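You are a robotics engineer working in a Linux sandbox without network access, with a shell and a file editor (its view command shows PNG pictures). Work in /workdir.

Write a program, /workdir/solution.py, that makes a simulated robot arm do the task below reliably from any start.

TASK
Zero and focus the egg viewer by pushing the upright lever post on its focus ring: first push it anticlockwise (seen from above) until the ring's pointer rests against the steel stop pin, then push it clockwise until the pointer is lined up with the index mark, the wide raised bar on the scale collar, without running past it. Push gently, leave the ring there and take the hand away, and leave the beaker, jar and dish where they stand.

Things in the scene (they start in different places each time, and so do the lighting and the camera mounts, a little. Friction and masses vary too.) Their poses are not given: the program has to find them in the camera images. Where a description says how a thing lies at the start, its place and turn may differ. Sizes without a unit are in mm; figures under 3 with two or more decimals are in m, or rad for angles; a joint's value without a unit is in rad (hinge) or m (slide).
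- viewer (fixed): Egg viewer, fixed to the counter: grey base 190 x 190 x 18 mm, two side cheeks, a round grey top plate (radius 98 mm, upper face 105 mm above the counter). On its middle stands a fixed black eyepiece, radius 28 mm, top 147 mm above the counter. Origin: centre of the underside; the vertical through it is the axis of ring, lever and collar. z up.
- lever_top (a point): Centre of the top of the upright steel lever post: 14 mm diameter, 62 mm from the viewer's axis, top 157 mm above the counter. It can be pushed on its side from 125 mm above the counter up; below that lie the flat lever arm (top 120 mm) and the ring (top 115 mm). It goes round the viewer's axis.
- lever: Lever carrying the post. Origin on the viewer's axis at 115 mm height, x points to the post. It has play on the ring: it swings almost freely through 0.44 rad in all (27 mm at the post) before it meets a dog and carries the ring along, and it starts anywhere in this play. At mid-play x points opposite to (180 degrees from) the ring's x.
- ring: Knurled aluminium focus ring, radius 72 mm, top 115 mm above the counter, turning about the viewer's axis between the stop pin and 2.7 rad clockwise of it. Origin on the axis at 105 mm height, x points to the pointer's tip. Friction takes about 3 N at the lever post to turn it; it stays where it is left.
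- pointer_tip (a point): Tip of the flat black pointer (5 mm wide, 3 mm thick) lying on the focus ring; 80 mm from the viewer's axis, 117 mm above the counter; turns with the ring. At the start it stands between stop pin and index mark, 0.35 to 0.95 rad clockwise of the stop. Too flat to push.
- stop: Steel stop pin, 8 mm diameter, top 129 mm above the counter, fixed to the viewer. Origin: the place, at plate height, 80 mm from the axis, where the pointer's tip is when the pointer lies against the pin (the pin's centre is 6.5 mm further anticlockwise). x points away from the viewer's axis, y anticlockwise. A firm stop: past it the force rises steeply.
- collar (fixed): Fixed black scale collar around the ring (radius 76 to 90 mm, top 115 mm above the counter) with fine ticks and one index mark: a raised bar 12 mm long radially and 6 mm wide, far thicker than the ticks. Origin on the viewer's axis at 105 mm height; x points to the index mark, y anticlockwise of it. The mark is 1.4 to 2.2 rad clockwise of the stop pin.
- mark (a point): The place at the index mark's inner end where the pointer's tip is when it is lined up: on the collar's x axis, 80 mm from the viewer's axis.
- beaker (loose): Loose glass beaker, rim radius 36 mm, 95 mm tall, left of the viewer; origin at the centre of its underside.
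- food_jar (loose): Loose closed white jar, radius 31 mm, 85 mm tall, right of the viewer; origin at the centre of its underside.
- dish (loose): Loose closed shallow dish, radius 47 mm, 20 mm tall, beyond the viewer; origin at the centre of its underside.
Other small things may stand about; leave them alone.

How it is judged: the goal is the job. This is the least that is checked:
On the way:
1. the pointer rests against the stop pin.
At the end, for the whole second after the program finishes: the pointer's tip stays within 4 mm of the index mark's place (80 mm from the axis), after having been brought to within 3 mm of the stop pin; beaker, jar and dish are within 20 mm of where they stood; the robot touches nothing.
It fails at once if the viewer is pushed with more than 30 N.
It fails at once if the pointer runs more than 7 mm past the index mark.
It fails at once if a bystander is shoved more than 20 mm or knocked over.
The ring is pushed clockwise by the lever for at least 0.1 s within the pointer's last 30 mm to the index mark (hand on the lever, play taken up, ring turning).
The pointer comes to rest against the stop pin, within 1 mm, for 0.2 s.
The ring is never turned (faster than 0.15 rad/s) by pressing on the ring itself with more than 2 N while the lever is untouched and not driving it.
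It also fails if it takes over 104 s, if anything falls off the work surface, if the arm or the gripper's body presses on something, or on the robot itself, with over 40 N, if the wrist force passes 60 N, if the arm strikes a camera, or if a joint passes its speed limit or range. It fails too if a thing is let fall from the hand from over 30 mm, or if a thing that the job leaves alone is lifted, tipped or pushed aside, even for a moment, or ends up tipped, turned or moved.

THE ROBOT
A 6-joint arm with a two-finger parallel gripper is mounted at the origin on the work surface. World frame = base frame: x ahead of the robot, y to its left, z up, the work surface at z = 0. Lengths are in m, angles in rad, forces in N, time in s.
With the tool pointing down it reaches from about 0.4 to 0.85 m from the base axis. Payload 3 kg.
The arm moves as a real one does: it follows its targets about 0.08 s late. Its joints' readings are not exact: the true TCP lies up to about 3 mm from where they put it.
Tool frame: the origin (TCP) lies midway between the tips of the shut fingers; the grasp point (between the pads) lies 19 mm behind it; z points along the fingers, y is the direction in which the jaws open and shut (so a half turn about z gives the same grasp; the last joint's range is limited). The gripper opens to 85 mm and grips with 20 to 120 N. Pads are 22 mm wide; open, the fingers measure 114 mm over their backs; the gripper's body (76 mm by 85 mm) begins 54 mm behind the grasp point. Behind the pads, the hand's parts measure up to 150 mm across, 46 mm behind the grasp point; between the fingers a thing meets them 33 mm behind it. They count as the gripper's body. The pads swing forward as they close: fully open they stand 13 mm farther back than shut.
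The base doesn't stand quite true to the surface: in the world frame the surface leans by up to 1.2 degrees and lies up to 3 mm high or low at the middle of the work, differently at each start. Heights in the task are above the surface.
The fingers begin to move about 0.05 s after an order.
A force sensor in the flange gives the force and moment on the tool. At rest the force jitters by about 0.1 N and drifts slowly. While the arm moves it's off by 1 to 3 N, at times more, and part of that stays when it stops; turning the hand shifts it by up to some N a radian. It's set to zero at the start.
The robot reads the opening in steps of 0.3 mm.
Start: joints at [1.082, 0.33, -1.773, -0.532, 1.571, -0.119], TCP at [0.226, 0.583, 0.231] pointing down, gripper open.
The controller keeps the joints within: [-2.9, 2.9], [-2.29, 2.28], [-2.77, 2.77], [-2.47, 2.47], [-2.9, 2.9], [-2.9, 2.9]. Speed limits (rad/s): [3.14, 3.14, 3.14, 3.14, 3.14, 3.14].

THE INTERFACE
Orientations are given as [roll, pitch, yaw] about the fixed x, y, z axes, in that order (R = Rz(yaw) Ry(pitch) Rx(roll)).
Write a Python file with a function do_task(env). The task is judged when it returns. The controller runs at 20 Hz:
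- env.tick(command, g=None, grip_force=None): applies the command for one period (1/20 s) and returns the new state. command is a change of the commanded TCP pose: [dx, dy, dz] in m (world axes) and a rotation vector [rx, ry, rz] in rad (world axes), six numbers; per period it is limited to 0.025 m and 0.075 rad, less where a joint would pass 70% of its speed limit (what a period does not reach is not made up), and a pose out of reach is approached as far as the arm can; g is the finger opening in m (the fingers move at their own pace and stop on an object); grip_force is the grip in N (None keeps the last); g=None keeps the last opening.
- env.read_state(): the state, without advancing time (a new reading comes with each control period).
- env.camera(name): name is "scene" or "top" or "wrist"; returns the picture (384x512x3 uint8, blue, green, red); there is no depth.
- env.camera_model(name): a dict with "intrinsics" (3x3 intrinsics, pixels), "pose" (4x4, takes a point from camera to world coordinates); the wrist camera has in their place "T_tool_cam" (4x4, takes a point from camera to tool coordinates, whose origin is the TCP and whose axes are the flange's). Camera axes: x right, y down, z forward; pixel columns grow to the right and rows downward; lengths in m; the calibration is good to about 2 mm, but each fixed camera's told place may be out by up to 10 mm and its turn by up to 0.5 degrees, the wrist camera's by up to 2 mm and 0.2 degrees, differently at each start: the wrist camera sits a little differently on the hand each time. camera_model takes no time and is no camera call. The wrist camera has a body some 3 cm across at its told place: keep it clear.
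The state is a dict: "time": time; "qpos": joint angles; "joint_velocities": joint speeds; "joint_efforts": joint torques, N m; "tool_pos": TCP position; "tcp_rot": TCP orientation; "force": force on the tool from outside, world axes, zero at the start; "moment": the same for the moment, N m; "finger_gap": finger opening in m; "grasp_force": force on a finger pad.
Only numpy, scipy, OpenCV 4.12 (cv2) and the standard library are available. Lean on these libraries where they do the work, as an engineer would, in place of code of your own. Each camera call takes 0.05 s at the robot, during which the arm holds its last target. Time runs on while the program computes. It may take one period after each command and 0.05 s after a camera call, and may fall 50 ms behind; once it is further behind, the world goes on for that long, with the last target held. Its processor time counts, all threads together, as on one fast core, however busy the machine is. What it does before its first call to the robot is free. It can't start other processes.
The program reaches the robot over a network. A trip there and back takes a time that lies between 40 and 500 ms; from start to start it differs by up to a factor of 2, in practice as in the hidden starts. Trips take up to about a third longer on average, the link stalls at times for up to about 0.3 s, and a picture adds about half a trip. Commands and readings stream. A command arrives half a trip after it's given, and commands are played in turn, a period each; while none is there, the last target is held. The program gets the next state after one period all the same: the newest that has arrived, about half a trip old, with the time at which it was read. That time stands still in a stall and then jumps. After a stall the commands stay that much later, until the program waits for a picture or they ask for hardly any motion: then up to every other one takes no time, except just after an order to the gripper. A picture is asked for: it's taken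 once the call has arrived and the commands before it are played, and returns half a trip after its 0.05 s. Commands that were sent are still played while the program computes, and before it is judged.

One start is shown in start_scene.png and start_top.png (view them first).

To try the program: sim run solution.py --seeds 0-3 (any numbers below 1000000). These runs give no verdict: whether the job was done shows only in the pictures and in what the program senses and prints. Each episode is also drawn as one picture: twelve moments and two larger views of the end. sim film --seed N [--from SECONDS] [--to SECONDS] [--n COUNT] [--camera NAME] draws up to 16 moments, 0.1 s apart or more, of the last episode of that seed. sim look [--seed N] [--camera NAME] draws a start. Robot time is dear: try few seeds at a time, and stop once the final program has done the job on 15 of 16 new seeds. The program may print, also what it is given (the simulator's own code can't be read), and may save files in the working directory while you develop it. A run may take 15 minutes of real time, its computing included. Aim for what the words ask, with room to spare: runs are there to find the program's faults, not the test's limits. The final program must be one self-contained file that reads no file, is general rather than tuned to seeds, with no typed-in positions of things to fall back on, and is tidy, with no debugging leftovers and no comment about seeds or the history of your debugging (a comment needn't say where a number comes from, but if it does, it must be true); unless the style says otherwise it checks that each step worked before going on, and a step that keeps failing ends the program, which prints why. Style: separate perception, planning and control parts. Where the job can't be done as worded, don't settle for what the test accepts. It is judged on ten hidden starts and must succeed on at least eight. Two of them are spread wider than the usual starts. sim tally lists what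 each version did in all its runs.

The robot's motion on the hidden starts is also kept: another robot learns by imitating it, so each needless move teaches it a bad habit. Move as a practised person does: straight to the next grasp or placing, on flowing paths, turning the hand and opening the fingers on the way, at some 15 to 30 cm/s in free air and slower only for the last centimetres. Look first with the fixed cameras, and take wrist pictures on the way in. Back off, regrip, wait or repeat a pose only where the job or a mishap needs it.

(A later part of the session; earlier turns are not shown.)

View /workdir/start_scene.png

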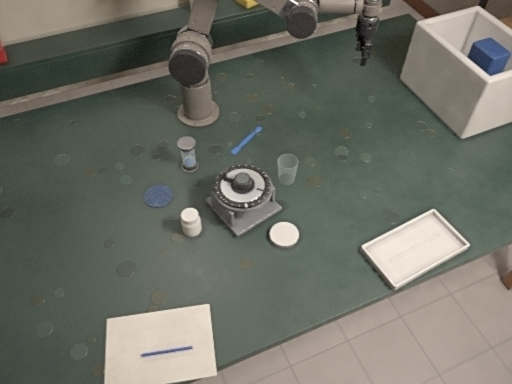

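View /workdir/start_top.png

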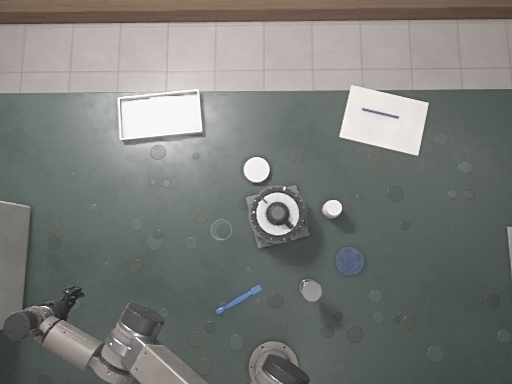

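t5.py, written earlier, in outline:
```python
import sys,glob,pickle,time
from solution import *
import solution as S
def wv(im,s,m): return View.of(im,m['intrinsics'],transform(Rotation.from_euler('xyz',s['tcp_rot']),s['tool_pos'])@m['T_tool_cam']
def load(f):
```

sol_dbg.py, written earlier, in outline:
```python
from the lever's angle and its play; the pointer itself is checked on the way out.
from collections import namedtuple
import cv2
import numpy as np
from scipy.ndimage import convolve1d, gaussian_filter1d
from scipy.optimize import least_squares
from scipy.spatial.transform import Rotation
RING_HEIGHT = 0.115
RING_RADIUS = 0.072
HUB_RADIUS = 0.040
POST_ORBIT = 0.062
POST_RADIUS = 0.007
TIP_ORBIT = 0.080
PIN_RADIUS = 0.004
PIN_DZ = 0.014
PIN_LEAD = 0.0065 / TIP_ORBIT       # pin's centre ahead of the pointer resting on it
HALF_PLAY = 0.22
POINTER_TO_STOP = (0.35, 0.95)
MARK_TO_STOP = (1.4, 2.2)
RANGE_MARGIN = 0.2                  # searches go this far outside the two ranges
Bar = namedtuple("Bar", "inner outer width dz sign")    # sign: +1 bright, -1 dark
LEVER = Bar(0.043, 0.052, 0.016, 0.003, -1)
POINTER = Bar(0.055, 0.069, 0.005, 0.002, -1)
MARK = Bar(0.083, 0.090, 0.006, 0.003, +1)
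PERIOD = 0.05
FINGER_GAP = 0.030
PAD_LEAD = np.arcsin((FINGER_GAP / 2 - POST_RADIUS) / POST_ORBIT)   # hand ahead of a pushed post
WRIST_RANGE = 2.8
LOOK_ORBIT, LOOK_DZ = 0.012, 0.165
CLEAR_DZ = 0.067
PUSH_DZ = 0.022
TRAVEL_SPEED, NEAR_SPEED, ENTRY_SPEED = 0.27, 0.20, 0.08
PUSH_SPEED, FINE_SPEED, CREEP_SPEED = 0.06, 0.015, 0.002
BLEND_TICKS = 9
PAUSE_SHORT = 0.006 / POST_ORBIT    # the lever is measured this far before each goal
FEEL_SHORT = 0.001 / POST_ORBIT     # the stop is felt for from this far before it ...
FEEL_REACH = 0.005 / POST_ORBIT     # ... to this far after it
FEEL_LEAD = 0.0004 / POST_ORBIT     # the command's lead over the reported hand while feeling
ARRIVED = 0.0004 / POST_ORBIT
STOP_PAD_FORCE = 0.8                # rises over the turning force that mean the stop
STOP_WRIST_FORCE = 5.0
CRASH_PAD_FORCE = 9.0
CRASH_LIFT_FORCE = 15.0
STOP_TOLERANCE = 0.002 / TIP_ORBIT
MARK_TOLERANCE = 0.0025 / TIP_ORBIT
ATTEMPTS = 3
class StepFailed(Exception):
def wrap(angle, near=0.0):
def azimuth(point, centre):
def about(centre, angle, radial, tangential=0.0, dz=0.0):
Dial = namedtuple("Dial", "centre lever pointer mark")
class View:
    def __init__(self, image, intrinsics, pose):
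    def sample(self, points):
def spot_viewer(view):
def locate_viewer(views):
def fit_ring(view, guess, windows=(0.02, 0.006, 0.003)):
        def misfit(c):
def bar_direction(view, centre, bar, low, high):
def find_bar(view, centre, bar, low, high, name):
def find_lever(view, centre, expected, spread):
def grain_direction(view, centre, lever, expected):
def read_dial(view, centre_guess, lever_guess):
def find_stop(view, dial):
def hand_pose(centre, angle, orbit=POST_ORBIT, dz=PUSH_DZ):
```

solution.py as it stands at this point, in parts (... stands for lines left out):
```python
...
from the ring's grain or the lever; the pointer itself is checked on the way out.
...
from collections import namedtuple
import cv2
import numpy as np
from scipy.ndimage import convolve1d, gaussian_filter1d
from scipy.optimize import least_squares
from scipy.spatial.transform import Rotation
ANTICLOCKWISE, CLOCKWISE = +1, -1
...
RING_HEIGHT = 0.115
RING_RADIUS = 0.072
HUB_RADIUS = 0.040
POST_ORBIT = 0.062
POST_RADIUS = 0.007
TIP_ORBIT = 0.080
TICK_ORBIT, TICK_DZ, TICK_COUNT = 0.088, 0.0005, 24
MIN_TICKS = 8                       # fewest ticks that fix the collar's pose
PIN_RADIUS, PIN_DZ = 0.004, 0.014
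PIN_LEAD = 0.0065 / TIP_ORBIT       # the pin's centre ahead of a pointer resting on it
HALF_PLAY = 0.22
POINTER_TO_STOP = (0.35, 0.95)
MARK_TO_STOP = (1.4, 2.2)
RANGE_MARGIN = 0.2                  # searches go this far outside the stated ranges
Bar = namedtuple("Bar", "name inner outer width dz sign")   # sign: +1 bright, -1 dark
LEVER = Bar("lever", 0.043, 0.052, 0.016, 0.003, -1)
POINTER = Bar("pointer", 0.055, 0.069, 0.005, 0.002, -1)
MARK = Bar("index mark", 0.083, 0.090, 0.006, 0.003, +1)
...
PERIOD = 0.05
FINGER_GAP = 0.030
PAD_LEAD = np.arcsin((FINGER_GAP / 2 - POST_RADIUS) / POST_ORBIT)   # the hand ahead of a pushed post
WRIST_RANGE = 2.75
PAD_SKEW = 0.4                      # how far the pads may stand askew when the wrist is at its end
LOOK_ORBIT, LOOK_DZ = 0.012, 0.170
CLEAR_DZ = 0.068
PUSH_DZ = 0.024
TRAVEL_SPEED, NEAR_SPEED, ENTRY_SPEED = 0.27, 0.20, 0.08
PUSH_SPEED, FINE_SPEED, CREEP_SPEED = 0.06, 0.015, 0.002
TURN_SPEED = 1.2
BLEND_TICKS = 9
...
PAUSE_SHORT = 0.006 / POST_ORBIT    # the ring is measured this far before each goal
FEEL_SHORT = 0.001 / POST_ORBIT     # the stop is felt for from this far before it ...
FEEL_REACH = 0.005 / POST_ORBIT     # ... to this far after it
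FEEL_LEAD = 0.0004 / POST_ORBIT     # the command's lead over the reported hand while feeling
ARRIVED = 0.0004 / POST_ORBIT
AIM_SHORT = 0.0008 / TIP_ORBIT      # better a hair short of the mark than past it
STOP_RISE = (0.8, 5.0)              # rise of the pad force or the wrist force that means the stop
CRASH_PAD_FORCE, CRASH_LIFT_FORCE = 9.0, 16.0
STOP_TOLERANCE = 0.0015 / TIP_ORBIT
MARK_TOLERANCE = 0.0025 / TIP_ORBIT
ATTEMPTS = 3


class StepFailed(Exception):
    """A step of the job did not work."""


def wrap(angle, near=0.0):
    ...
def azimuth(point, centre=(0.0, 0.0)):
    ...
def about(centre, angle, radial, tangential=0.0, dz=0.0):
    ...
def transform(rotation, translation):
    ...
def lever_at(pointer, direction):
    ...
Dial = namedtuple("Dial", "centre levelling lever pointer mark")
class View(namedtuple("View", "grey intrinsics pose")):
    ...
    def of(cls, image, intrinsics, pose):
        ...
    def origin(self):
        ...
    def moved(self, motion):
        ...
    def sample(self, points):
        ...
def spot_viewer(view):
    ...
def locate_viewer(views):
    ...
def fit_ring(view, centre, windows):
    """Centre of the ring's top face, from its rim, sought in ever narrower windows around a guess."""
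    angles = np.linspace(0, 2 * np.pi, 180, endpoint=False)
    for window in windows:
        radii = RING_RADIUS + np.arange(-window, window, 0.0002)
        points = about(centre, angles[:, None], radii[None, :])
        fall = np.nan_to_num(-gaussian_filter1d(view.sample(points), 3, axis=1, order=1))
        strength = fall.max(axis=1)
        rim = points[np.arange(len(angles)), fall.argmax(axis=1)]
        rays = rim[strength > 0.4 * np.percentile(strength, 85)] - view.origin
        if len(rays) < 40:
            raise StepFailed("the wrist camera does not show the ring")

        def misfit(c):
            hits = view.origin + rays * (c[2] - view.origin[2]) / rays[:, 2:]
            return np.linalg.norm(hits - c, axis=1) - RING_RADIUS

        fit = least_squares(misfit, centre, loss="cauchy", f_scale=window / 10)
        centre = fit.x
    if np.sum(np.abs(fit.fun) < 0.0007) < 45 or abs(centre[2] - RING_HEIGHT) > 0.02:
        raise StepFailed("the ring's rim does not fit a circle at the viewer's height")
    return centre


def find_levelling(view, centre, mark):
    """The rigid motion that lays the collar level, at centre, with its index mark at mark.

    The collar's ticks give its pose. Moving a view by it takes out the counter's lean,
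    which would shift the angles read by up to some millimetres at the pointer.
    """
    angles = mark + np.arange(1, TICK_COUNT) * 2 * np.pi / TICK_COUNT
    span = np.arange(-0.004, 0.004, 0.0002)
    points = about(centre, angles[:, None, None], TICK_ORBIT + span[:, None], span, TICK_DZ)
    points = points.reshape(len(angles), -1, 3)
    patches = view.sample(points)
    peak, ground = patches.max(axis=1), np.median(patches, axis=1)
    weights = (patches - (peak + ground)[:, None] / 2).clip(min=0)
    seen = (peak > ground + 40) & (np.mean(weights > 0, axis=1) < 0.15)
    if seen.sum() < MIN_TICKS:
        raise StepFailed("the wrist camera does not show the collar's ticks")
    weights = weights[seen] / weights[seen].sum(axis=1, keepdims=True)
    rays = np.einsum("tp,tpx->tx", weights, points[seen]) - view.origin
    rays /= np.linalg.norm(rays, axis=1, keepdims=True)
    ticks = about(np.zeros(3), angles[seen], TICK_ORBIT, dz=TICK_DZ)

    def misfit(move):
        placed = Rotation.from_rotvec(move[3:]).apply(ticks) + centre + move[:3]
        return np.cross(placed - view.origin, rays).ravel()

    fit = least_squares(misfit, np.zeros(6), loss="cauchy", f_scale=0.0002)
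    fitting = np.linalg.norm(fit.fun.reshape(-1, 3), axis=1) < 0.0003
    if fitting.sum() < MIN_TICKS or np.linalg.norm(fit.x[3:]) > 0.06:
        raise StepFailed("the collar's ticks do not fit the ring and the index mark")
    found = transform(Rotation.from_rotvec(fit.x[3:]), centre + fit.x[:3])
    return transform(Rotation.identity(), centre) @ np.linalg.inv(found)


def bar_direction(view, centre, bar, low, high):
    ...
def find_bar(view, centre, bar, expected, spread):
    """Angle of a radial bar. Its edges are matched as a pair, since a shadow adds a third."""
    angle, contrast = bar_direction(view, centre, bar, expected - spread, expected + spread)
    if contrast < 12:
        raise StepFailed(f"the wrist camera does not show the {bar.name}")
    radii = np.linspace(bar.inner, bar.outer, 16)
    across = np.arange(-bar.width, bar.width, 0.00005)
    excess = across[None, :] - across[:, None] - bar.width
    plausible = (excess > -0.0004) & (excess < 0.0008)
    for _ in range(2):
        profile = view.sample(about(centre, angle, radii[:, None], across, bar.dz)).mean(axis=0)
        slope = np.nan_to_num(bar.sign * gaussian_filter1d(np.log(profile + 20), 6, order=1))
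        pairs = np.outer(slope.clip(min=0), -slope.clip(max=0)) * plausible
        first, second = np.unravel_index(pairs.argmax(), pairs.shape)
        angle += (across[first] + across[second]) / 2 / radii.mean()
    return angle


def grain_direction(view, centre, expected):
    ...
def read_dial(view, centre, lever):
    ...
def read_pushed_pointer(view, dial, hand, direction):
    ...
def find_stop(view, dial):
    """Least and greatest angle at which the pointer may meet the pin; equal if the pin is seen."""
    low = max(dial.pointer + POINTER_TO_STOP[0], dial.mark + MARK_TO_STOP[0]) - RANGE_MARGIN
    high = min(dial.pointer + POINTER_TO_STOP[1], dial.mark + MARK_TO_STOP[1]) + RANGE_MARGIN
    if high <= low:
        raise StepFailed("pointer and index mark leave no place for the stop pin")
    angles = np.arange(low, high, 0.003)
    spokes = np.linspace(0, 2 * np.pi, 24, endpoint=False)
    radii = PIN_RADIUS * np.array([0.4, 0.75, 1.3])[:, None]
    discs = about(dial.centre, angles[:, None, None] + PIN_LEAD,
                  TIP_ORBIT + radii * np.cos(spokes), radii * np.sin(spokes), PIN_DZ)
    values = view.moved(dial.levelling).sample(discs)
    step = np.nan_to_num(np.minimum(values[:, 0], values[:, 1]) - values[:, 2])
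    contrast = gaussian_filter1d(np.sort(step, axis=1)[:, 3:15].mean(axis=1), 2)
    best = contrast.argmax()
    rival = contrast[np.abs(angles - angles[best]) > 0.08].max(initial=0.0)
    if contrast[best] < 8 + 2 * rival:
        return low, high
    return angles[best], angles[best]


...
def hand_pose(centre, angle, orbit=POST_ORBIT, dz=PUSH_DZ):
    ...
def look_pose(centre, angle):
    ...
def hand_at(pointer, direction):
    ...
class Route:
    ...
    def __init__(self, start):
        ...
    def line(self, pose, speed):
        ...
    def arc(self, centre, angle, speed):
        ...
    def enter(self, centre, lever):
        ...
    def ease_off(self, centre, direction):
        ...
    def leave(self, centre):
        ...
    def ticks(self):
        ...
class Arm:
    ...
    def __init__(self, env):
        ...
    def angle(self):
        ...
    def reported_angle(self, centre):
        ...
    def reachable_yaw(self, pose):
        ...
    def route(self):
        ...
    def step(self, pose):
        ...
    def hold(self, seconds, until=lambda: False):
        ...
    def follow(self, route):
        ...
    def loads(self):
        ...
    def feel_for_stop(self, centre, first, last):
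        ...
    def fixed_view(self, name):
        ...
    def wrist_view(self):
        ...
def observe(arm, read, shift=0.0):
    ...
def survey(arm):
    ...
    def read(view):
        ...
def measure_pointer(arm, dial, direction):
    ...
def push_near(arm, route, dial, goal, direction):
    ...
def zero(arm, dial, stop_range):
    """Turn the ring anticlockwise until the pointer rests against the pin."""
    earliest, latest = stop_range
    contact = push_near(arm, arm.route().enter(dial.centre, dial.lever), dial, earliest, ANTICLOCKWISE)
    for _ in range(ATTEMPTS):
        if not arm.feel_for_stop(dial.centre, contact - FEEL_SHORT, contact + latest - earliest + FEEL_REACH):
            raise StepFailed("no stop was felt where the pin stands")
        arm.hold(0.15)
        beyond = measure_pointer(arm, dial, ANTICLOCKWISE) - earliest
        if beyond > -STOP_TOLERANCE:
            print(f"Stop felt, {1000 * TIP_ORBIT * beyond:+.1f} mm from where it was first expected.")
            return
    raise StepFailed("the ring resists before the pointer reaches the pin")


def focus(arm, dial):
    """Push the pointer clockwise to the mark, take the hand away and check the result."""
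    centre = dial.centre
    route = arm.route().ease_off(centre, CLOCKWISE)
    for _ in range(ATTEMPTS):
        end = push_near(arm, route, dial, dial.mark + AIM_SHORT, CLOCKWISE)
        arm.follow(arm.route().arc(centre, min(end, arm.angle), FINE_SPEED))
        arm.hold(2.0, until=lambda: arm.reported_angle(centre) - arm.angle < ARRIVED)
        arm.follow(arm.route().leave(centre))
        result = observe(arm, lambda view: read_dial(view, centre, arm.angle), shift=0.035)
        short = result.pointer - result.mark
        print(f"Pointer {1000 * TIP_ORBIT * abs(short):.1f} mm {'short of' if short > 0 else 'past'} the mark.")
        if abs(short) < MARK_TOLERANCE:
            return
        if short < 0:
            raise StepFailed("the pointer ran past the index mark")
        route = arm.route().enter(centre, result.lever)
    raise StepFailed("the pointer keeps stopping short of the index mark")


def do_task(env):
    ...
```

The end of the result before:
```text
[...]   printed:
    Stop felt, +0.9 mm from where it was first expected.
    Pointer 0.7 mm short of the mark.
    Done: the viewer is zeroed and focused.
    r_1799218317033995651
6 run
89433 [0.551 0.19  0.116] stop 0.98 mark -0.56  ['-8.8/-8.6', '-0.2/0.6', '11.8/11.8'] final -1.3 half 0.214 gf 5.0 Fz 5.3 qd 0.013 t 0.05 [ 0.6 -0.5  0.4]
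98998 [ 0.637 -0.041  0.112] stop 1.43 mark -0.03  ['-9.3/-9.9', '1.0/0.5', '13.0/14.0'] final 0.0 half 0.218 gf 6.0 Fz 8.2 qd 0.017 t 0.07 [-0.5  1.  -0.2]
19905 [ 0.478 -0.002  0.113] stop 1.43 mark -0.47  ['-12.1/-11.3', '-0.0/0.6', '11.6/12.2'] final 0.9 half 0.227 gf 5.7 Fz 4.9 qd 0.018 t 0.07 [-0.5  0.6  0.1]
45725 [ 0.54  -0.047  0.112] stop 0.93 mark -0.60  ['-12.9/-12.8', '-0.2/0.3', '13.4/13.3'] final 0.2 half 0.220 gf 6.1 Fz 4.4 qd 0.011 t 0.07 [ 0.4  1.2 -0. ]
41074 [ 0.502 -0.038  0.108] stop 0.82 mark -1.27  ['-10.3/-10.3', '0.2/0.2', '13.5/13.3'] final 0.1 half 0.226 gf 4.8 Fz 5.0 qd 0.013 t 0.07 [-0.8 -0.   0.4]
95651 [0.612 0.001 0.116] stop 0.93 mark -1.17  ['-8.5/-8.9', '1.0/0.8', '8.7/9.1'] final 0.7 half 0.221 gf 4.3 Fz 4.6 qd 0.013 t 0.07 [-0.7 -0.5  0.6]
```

```bash
cd /workdir; sed -e 's/^    if contrast\[best\] < 8/    DBG.append("pin %.0f\/%.0f"%(contrast[best],rival))\n&/' -e 's/^    if contrast < 12:/    DBG.append("%s %.0f"%(bar.name[:3],contrast))\n&/' -e 's/^    if fitting.sum() < MIN/    DBG.append("ticks %d"%fitting.sum())\n&/' -e 's/^    if np.sum(np.abs(fit.fun) < 0.0007)/    DBG.append("rim %d"%np.sum(np.abs(fit.fun) < 0.0007))\n&/' -e 's/^ATTEMPTS = 3/&\nDBG=[]/' solution.py > sol_dbg.py
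cat > t10.py <<'E'
from t5 import *
import sol_dbg as B
rng=np.random.default_rng(0)
for f in sorted(glob.glob('data/r_*'))[3:]:
    L,c,l,V=load(f);B.DBG.clear()
    D=B.read_dial(V[0],c,np.pi);st=B.find_stop(V[0],D);print(B.DBG[:5],B.DBG[-1],end=' ')
    for name,fn in dict(dark=lambda g:g*.45,bright=lambda g:(g*1.4).clip(0,255),haze=lambda g:(g+70).clip(0,255),blur=lambda g:cv2.GaussianBlur(g,(0,0),1.0),noise=lambda g:(g+rng.normal(0,6,g.shape).astype('f')).clip(0,255)).items():
        try:
            W=[v._replace(grey=fn(v.grey)) for v in V];E=read_dial(W[0],c+[.01,-.01,0],np.pi);s2=find_stop(W[0],E)
            h=wrap(azimuth(L['pics'][5][2]['tool_pos'],D.centre),np.pi)
            print(name,'%.1f %.1f'%(80*(s2[0]-st[0]),80*((read_pushed_pointer(W[3],E,h,-1)-E.mark)-(read_pushed_pointer(V[3],D,h,-1)-D.mark))),end=' | ')
        except StepFailed as e:print(name,str(e)[-22:],end=' | ')
    print()
E
python3 t10.py
cat solution.py > dev2.py; cat >> dev2.py <<'E'
_fs=find_stop
def find_stop(v,d):
    return max(d.pointer+.35,d.mark+1.4)-.2,min(d.pointer+.95,d.mark+2.2)+.2
def grain_direction(*a): return None
_pn=push_near;_n=[0]
def push_near(arm,route,dial,goal,direction):
    _n[0]+=1
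    return _pn(arm,route,dial,goal,direction)+(.06 if _n[0]==2 else 0)
E
sim run dev2.py --seeds 13
```

```text
['rim 170', 'lev 91', 'poi 48', 'ind 145', 'ticks 22'] pin 74/4 dark 0.0 0.0 | bright -0.2 -0.1 | haze -0.1 -0.1 | blur 0.0 0.0 | noise 0.0 0.1 | 
['rim 170', 'lev 113', 'poi 58', 'ind 176', 'ticks 14'] pin 97/4 dark 0.0 -0.0 | bright how the collar's ticks | haze how the collar's ticks | blur 0.4 -0.2 | noise 0.0 -0.2 | 
['rim 163', 'lev 110', 'poi 59', 'ind 167', 'ticks 22'] pin 83/4 dark 0.0 0.1 | bright how the collar's ticks | haze how the collar's ticks | blur 0.1 0.4 | noise 0.0 0.0 | 
['rim 172', 'lev 79', 'poi 126', 'ind 170', 'ticks 22'] pin 91/9 dark 0.0 0.0 | bright how the collar's ticks | haze how the collar's ticks | blur -0.2 0.1 | noise 0.0 -0.0 | 
['rim 169', 'lev 109', 'poi 101', 'ind 155', 'ticks 23'] pin 72/2 dark -0.0 0.0 | bright 0.0 0.5 | haze 0.0 0.4 | blur 0.1 -0.1 | noise 0.0 -0.0 | 
['rim 170', 'lev 114', 'poi 106', 'ind 161', 'ticks 22'] pin 104/3 dark -0.0 -0.1 | bright 0.0 0.4 | haze 0.0 0.4 | blur 0.0 0.3 | noise 0.0 0.0 | 
['rim 170', 'lev 76', 'poi 115', 'ind 170', 'ticks 19'] pin 99/4 dark 0.0 0.0 | bright how the collar's ticks | haze how the collar's ticks | blur 0.2 0.1 | noise -0.0 0.1 | 
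['rim 170', 'lev 75', 'poi 125', 'ind 170', 'ticks 18'] pin 102/4 dark 0.0 0.0 | bright how the collar's ticks | haze how the collar's ticks | blur 0.2 0.1 | noise 0.0 0.0 | 
['rim 169', 'lev 110', 'poi 44', 'ind 164', 'ticks 20'] pin 83/5 dark 0.0 0.0 | bright how the collar's ticks | haze how the collar's ticks | blur 0.3 0.1 | noise 0.0 0.1 | 
['rim 166', 'lev 178', 'poi 98', 'ind 160', 'ticks 22'] pin 86/2 dark 0.0 -0.0 | bright 0.0 -0.3 | haze 0.1 -0.1 | blur 0.1 -0.7 | noise 0.0 0.5 | 
['rim 167', 'lev 75', 'poi 75', 'ind 165', 'ticks 23'] pin 80/6 dark -0.0 0.0 | bright -0.2 0.3 | haze -0.2 0.3 | blur 0.1 0.2 | noise -0.0 -0.1 | 
['rim 166', 'lev 109', 'poi 87', 'ind 153', 'ticks 21'] pin 85/3 dark -0.1 -0.0 | bright 0.3 -0.6 | haze 0.3 -0.3 | blur 0.2 -0.0 | noise -0.0 0.0 | 
['rim 164', 'lev 103', 'poi 52', 'ind 138', 'ticks 18'] pin 111/3 dark -0.0 0.0 | bright -0.0 0.0 | haze -0.0 0.0 | blur 0.1 0.2 | noise 0.0 0.0 | 
seed 13: ran (40.31 s)
  peaks (forces smoothed over 0.04 s; joint_speed as a share of its limit): {'wrist_N': 13.54, 'joint_speed': 0.34}
  printed:
    Stop felt, +28.2 mm from where it was first expected.
    Pointer 5.5 mm short of the mark.
    Pointer 5.3 mm short of the mark.
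    Pointer 5.3 mm short of the mark.
    Stopped: the pointer keeps stopping short of the index mark.
seed 13 drawn, picture: /workdir/pics/film_29_13.png
1 run
```

```bash
cd /workdir; python3 - <<'E'
s=open('solution.py').read()
def sub(a,b):
    global s
    assert s.count(a)==1,a
    s=s.replace(a,b)
sub('axis=1) < 0.15)','axis=1) < 0.3)')
sub('''    for _ in range(ATTEMPTS):
        end = push_near(arm, route, dial, dial.mark + AIM_SHORT, CLOCKWISE)
        arm.follow(arm.route().arc(centre, min(end, arm.angle), FINE_SPEED))
''','''    end = min(push_near(arm, route, dial, dial.mark + AIM_SHORT, CLOCKWISE), arm.angle)
    route = arm.route()
    for _ in range(ATTEMPTS):
        arm.follow(route.arc(centre, end, FINE_SPEED))
''')
sub('''        route = arm.route().enter(centre, result.lever)
''','''        end -= short - AIM_SHORT
        route = arm.route().enter(centre, result.lever)
''')
open('solution.py','w').write(s)
E
sed -e 's/^    if contrast\[best\] < 8/    DBG.append("pin %.0f\/%.0f"%(contrast[best],rival))\n&/' -e 's/^    if contrast < 12:/    DBG.append("%s %.0f"%(bar.name[:3],contrast))\n&/' -e 's/^    if fitting.sum() < MIN/    DBG.append("ticks %d"%fitting.sum())\n&/' -e 's/^    if np.sum(np.abs(fit.fun) < 0.0007)/    DBG.append("rim %d"%np.sum(np.abs(fit.fun) < 0.0007))\n&/' -e 's/^ATTEMPTS = 3/&\nDBG=[]/' solution.py > sol_dbg.py; python3 t10.py
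cat solution.py > dev2.py; cat >> dev2.py <<'E'
_pn=push_near
def push_near(arm,route,dial,goal,direction):
    return _pn(arm,route,dial,goal,direction)+(.06 if direction<0 else 0)
E
sim run dev2.py --seeds 13
```

```text
['rim 170', 'lev 91', 'poi 48', 'ind 145', 'ticks 22'] pin 74/4 dark 0.0 0.0 | bright -0.2 -0.1 | haze -0.2 -0.1 | blur 0.0 0.0 | noise 0.0 0.1 | 
['rim 170', 'lev 113', 'poi 58', 'ind 176', 'ticks 22'] pin 97/4 dark 0.0 -0.0 | bright 0.4 -0.6 | haze 0.4 -0.6 | blur 0.4 -0.2 | noise 0.0 -0.1 | 
['rim 163', 'lev 110', 'poi 59', 'ind 167', 'ticks 22'] pin 83/4 dark 0.0 0.1 | bright -0.2 0.5 | haze -0.2 0.6 | blur 0.1 0.4 | noise 0.0 0.0 | 
['rim 172', 'lev 79', 'poi 126', 'ind 170', 'ticks 22'] pin 91/9 dark 0.0 0.0 | bright 0.2 -0.1 | haze 0.2 -0.1 | blur -0.2 0.1 | noise 0.0 -0.0 | 
['rim 169', 'lev 109', 'poi 101', 'ind 155', 'ticks 23'] pin 72/2 dark -0.0 0.0 | bright 0.0 0.5 | haze 0.0 0.4 | blur 0.1 -0.1 | noise 0.0 -0.0 | 
['rim 170', 'lev 114', 'poi 106', 'ind 161', 'ticks 22'] pin 104/3 dark -0.0 -0.1 | bright 0.0 0.4 | haze 0.0 0.4 | blur 0.0 0.3 | noise 0.0 0.0 | 
['rim 170', 'lev 76', 'poi 115', 'ind 170', 'ticks 22'] pin 99/4 dark 0.0 0.0 | bright 0.2 -0.1 | haze 0.1 -0.2 | blur 0.2 0.1 | noise -0.0 0.1 | 
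['rim 170', 'lev 75', 'poi 125', 'ind 170', 'ticks 22'] pin 102/4 dark 0.0 0.0 | bright 0.2 -0.3 | haze 0.2 -0.3 | blur 0.2 0.1 | noise -0.0 0.0 | 
['rim 169', 'lev 110', 'poi 44', 'ind 164', 'ticks 21'] pin 83/5 dark 0.0 0.0 | bright 0.2 0.0 | haze 0.4 -0.0 | blur 0.3 0.0 | noise 0.0 0.1 | 
['rim 166', 'lev 178', 'poi 98', 'ind 160', 'ticks 22'] pin 86/2 dark 0.0 -0.0 | bright 0.0 -0.3 | haze 0.1 -0.1 | blur 0.1 -0.7 | noise 0.0 0.5 | 
['rim 167', 'lev 75', 'poi 75', 'ind 165', 'ticks 23'] pin 80/6 dark -0.0 0.0 | bright 0.1 0.3 | haze 0.0 0.2 | blur 0.1 0.1 | noise -0.0 -0.1 | 
['rim 166', 'lev 109', 'poi 87', 'ind 153', 'ticks 21'] pin 85/3 dark -0.1 -0.0 | bright 0.3 -0.6 | haze 0.3 -0.3 | blur 0.2 -0.0 | noise -0.0 0.0 | 
['rim 164', 'lev 103', 'poi 52', 'ind 138', 'ticks 22'] pin 111/3 dark -0.0 -0.0 | bright -0.0 -0.1 | haze -0.0 -0.1 | blur 0.1 0.1 | noise 0.0 -0.1 | 
seed 13: ran (21.3 s)
  peaks (forces smoothed over 0.04 s; joint_speed as a share of its limit): {'wrist_N': 12.75, 'joint_speed': 0.34}
  printed:
    Stop felt, +1.2 mm from where it was first expected.
    Pointer 5.5 mm short of the mark.
    Pointer 0.9 mm short of the mark.
    Done: the viewer is zeroed and focused.
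seed 13 drawn, picture: /workdir/pics/film_30_13.png
1 run
```

```bash
cd /workdir; sim run solution.py --seeds 100-107
```

```text
seed 100: ran (17.22 s, 0.06 s of it while the program computed)
  peaks (forces smoothed over 0.04 s; joint_speed as a share of its limit): {'wrist_N': 15.28, 'joint_speed': 0.35}
  printed:
    Stop felt, +0.4 mm from where it was first expected.
    Pointer 0.4 mm past the mark.
    Done: the viewer is zeroed and focused.
seed 101: ran (18.46 s)
  peaks (forces smoothed over 0.04 s; joint_speed as a share of its limit): {'wrist_N': 11.28, 'joint_speed': 0.35}
  printed:
    Stop felt, +0.4 mm from where it was first expected.
    Pointer 1.1 mm short of the mark.
    Done: the viewer is zeroed and focused.
seed 102: ran (18.19 s, 0.06 s of it while the program computed)
  peaks (forces smoothed over 0.04 s; joint_speed as a share of its limit): {'wrist_N': 11.42, 'joint_speed': 0.35}
  printed:
    Stop felt, +0.6 mm from where it was first expected.
    Pointer 0.5 mm short of the mark.
    Done: the viewer is zeroed and focused.
seed 103: ran (16.87 s)
  peaks (forces smoothed over 0.04 s; joint_speed as a share of its limit): {'wrist_N': 11.97, 'joint_speed': 0.35}
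  printed:
    Stop felt, +0.4 mm from where it was first expected.
    Pointer 0.7 mm short of the mark.
    Done: the viewer is zeroed and focused.
seed 104: ran (17.79 s)
  peaks (forces smoothed over 0.04 s; joint_speed as a share of its limit): {'wrist_N': 13.5, 'joint_speed': 0.35}
  printed:
    Stop felt, +0.1 mm from where it was first expected.
    Pointer 0.8 mm short of the mark.
    Done: the viewer is zeroed and focused.
seed 105: ran (16.96 s)
  peaks (forces smoothed over 0.04 s; joint_speed as a share of its limit): {'wrist_N': 10.64, 'joint_speed': 0.35}
  printed:
    Stop felt, -0.1 mm from where it was first expected.
    Pointer 1.2 mm past the mark.
    Done: the viewer is zeroed and focused.
seed 106: ran (16.45 s)
  peaks (forces smoothed over 0.04 s; joint_speed as a share of its limit): {'wrist_N': 9.71, 'joint_speed': 0.35}
  printed:
    Stop felt, -0.4 mm from where it was first expected.
    Pointer 1.2 mm short of the mark.
    Done: the viewer is zeroed and focused.
seed 107: ran (17.02 s, 0.05 s of it while the program computed)
  peaks (forces smoothed over 0.04 s; joint_speed as a share of its limit): {'wrist_N': 14.79, 'joint_speed': 0.35}
  printed:
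    Stop felt, +0.2 mm from where it was first expected.
    Pointer 0.2 mm past the mark.
    Done: the viewer is zeroed and focused.
seed 100 drawn, picture: /workdir/pics/film_38_100.png
seed 101 drawn, picture: /workdir/pics/film_38_101.png
seed 102 drawn, picture: /workdir/pics/film_38_102.png
seed 103 drawn, picture: /workdir/pics/film_38_103.png
seed 104 drawn, picture: /workdir/pics/film_38_104.png
seed 105 drawn, picture: /workdir/pics/film_38_105.png
seed 106 drawn, picture: /workdir/pics/film_38_106.png
seed 107 drawn, picture: /workdir/pics/film_38_107.png
8 run
```

```bash
cd /workdir; sim run solution.py --seeds 108-115 | grep -v drawn; python3 -c "
import cv2,glob,numpy as np
F=[sorted(glob.glob('pics/film_*_%d.png'%s))[-1] for s in range(100,116)]
I=[cv2.imread(f)[675:1025,100:500] for f in F]
cv2.imwrite('z0.png',np.vstack([np.hstack(I[i:i+4]) for i in range(0,16,4)]))
I=[np.hstack([cv2.imread(f)[60:190,50:200],cv2.imread(f)[510:640,950:1100]]) for f in F]
cv2.imwrite('z1.png',cv2.resize(np.vstack([np.hstack(I[i:i+4]) for i in range(0,16,4)]),None,fx=1.6,fy=1.6))"; sim tally
```

View /workdir/z0.png

View /workdir/z1.png

```text
seed 108: ran (16.88 s)
  peaks (forces smoothed over 0.04 s; joint_speed as a share of its limit): {'wrist_N': 11.06, 'joint_speed': 0.34}
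  printed:
    Stop felt, -0.1 mm from where it was first expected.
    Pointer 2.1 mm past the mark.
    Done: the viewer is zeroed and focused.
seed 109: ran (16.14 s)
  peaks (forces smoothed over 0.04 s; joint_speed as a share of its limit): {'wrist_N': 11.35, 'joint_speed': 0.35}
  printed:
    Stop felt, +0.2 mm from where it was first expected.
    Pointer 0.1 mm past the mark.
    Done: the viewer is zeroed and focused.
seed 110: ran (17.52 s, 0.15 s of it while the program computed)
  peaks (forces smoothed over 0.04 s; joint_speed as a share of its limit): {'wrist_N': 10.36, 'joint_speed': 0.34}
  printed:
    Stop felt, +0.1 mm from where it was first expected.
    Pointer 1.0 mm past the mark.
    Done: the viewer is zeroed and focused.
seed 111: ran (17.2 s)
  peaks (forces smoothed over 0.04 s; joint_speed as a share of its limit): {'wrist_N': 13.15, 'joint_speed': 0.35}
  printed:
    Stop felt, -0.4 mm from where it was first expected.
    Pointer 1.2 mm short of the mark.
    Done: the viewer is zeroed and focused.
seed 112: ran (18.0 s)
  peaks (forces smoothed over 0.04 s; joint_speed as a share of its limit): {'wrist_N': 9.32, 'joint_speed': 0.34}
  printed:
    Stop felt, +0.3 mm from where it was first expected.
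    Pointer 0.4 mm past the mark.
    Done: the viewer is zeroed and focused.
seed 113: ran (17.89 s, 0.06 s of it while the program computed)
  peaks (forces smoothed over 0.04 s; joint_speed as a share of its limit): {'wrist_N': 12.55, 'joint_speed': 0.34}
  printed:
    Stop felt, +0.1 mm from where it was first expected.
    Pointer 0.0 mm short of the mark.
    Done: the viewer is zeroed and focused.
seed 114: ran (17.48 s)
  peaks (forces smoothed over 0.04 s; joint_speed as a share of its limit): {'wrist_N': 10.87, 'joint_speed': 0.35}
  printed:
    Stop felt, +0.7 mm from where it was first expected.
    Pointer 0.2 mm past the mark.
    Done: the viewer is zeroed and focused.
seed 115: ran (17.84 s, 0.05 s of it while the program computed)
  peaks (forces smoothed over 0.04 s; joint_speed as a share of its limit): {'wrist_N': 12.62, 'joint_speed': 0.35}
  printed:
    Stop felt, +0.1 mm from where it was first expected.
    Pointer 0.9 mm short of the mark.
    Done: the viewer is zeroed and focused.
8 run
version 1, probe0.py: 6 runs, on seeds 0-5; peak wrist force 0 N, highest fall 0 mm, largest shift of a thing to be left alone 0 mm
version 2, probe1.py: 6 runs, on seeds 0-5; peak wrist force 2 N, highest fall 0 mm, largest shift of a thing to be left alone 0 mm
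version 3, dev.py: 2 runs, on seeds 0-1; peak wrist force 31 N, highest fall 0 mm, largest shift of a thing to be left alone 0 mm
version 4, dev.py: 3 runs, on seeds 0-2; peak wrist force 16 N, highest fall 0 mm, largest shift of a thing to be left alone 0 mm
version 5, dev.py: 5 runs, on seeds 3-7; peak wrist force 15 N, highest fall 0 mm, largest shift of a thing to be left alone 0 mm
version 6, dev.py: 6 runs, on seeds 7-12; peak wrist force 13 N, highest fall 0 mm, largest shift of a thing to be left alone 0 mm
version 7, dev2.py: 1 runs, on seeds 13; peak wrist force 14 N, highest fall 0 mm, largest shift of a thing to be left alone 0 mm
version 8, dev2.py: 1 runs, on seeds 13; peak wrist force 13 N, highest fall 0 mm, largest shift of a thing to be left alone 0 mm
version 9, solution.py as it stands: 16 runs, on seeds 100-115; peak wrist force 15 N, highest fall 0 mm, largest shift of a thing to be left alone 0 mm
```

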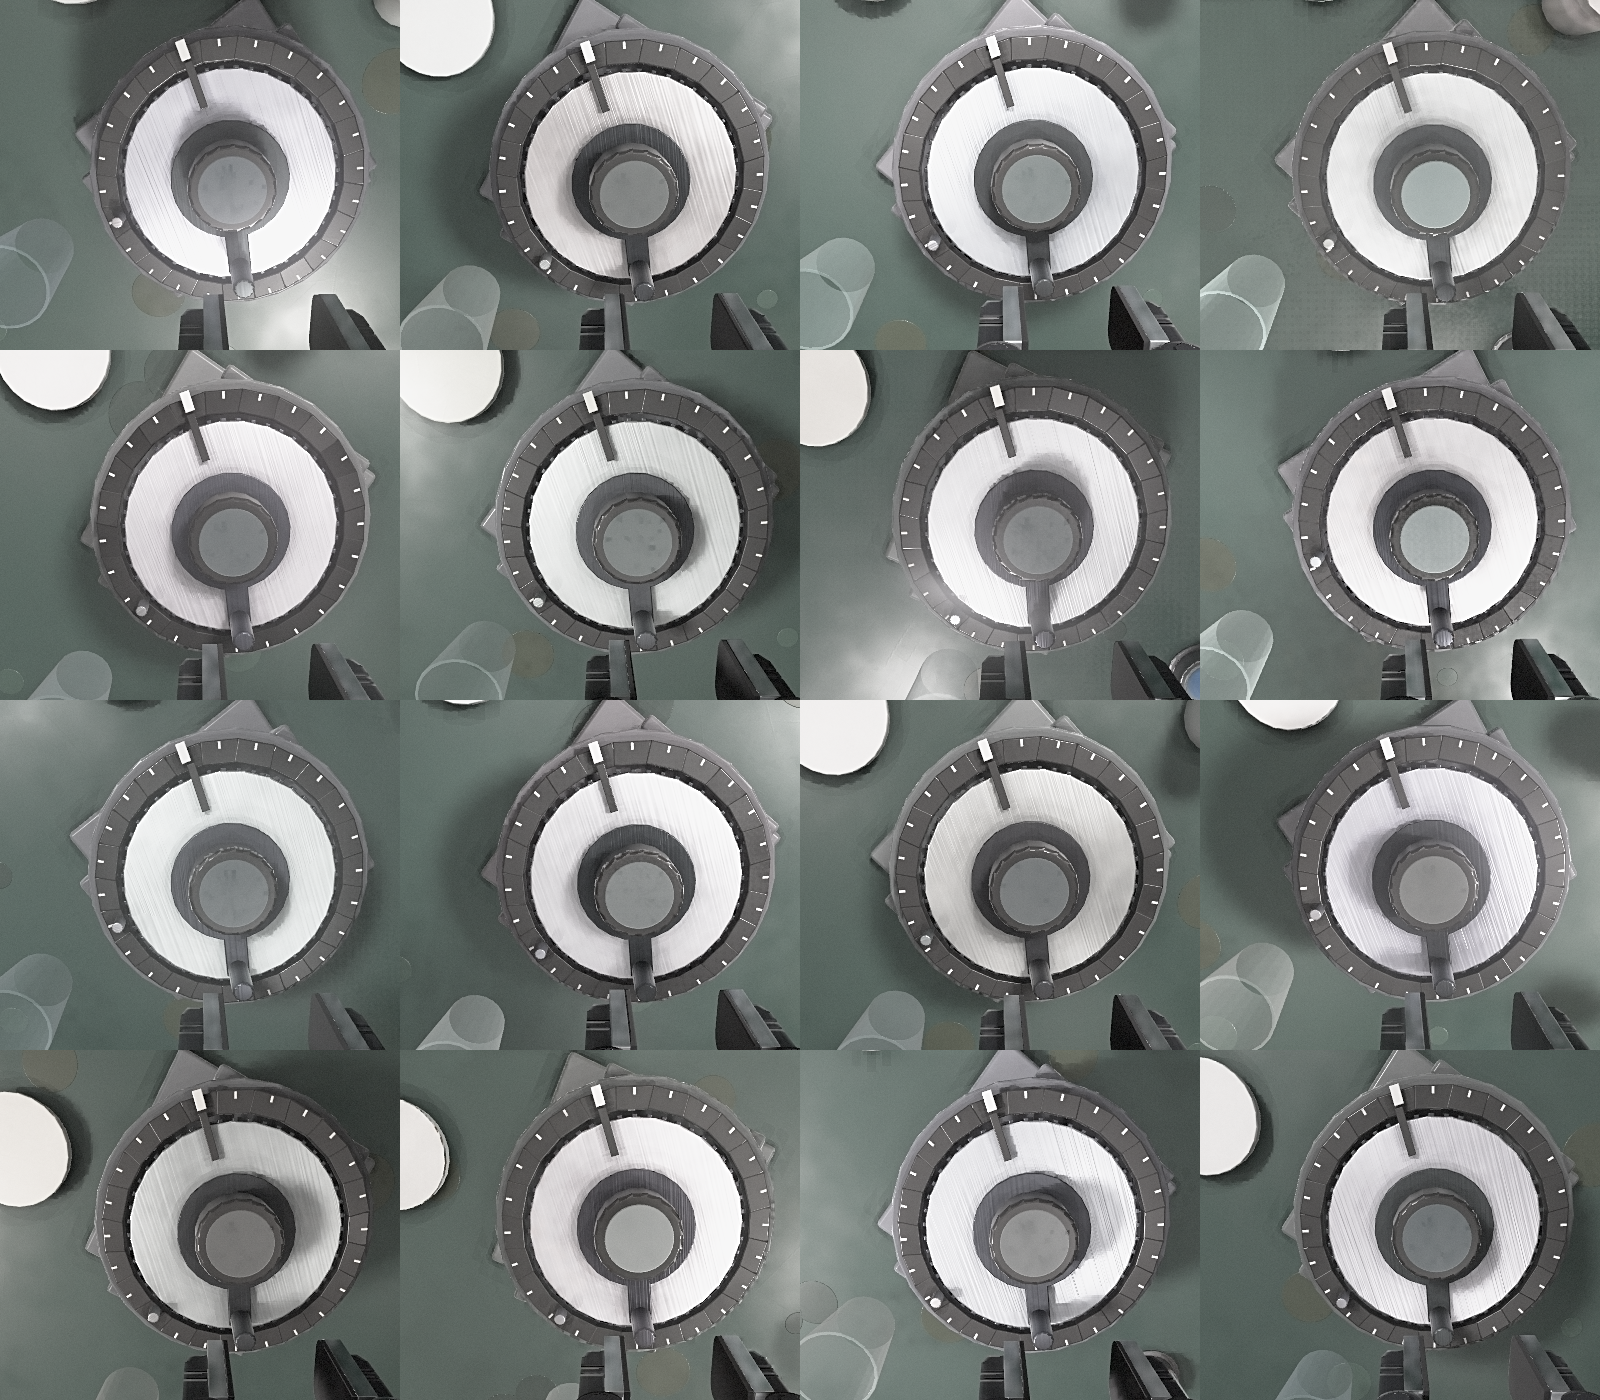

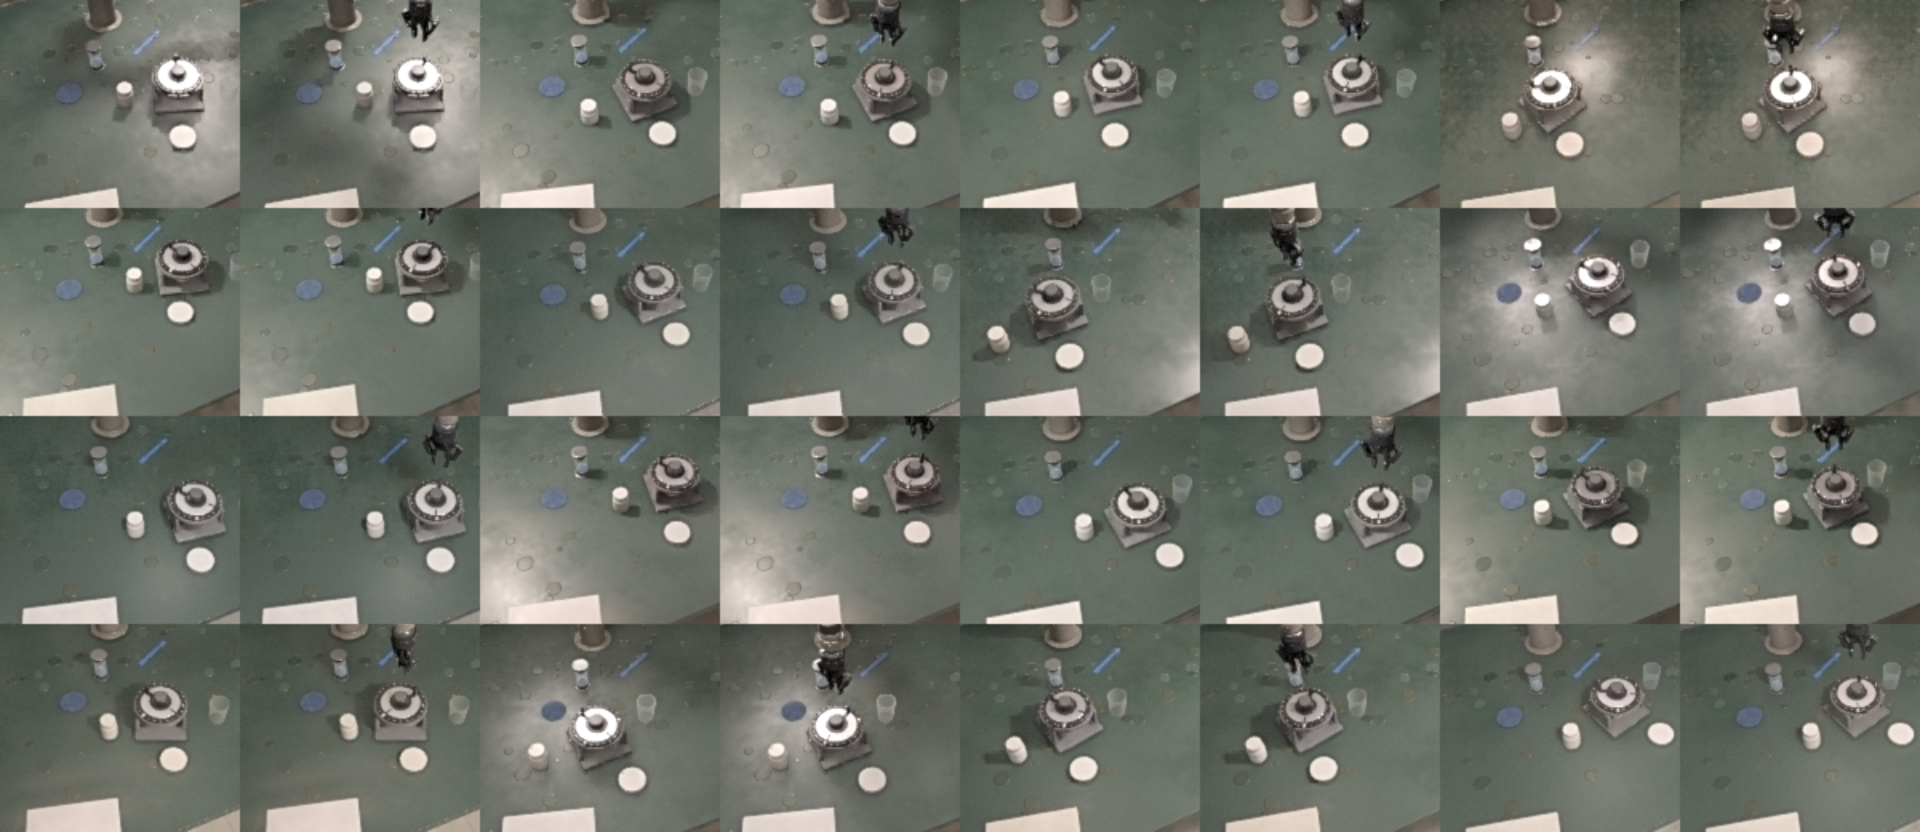

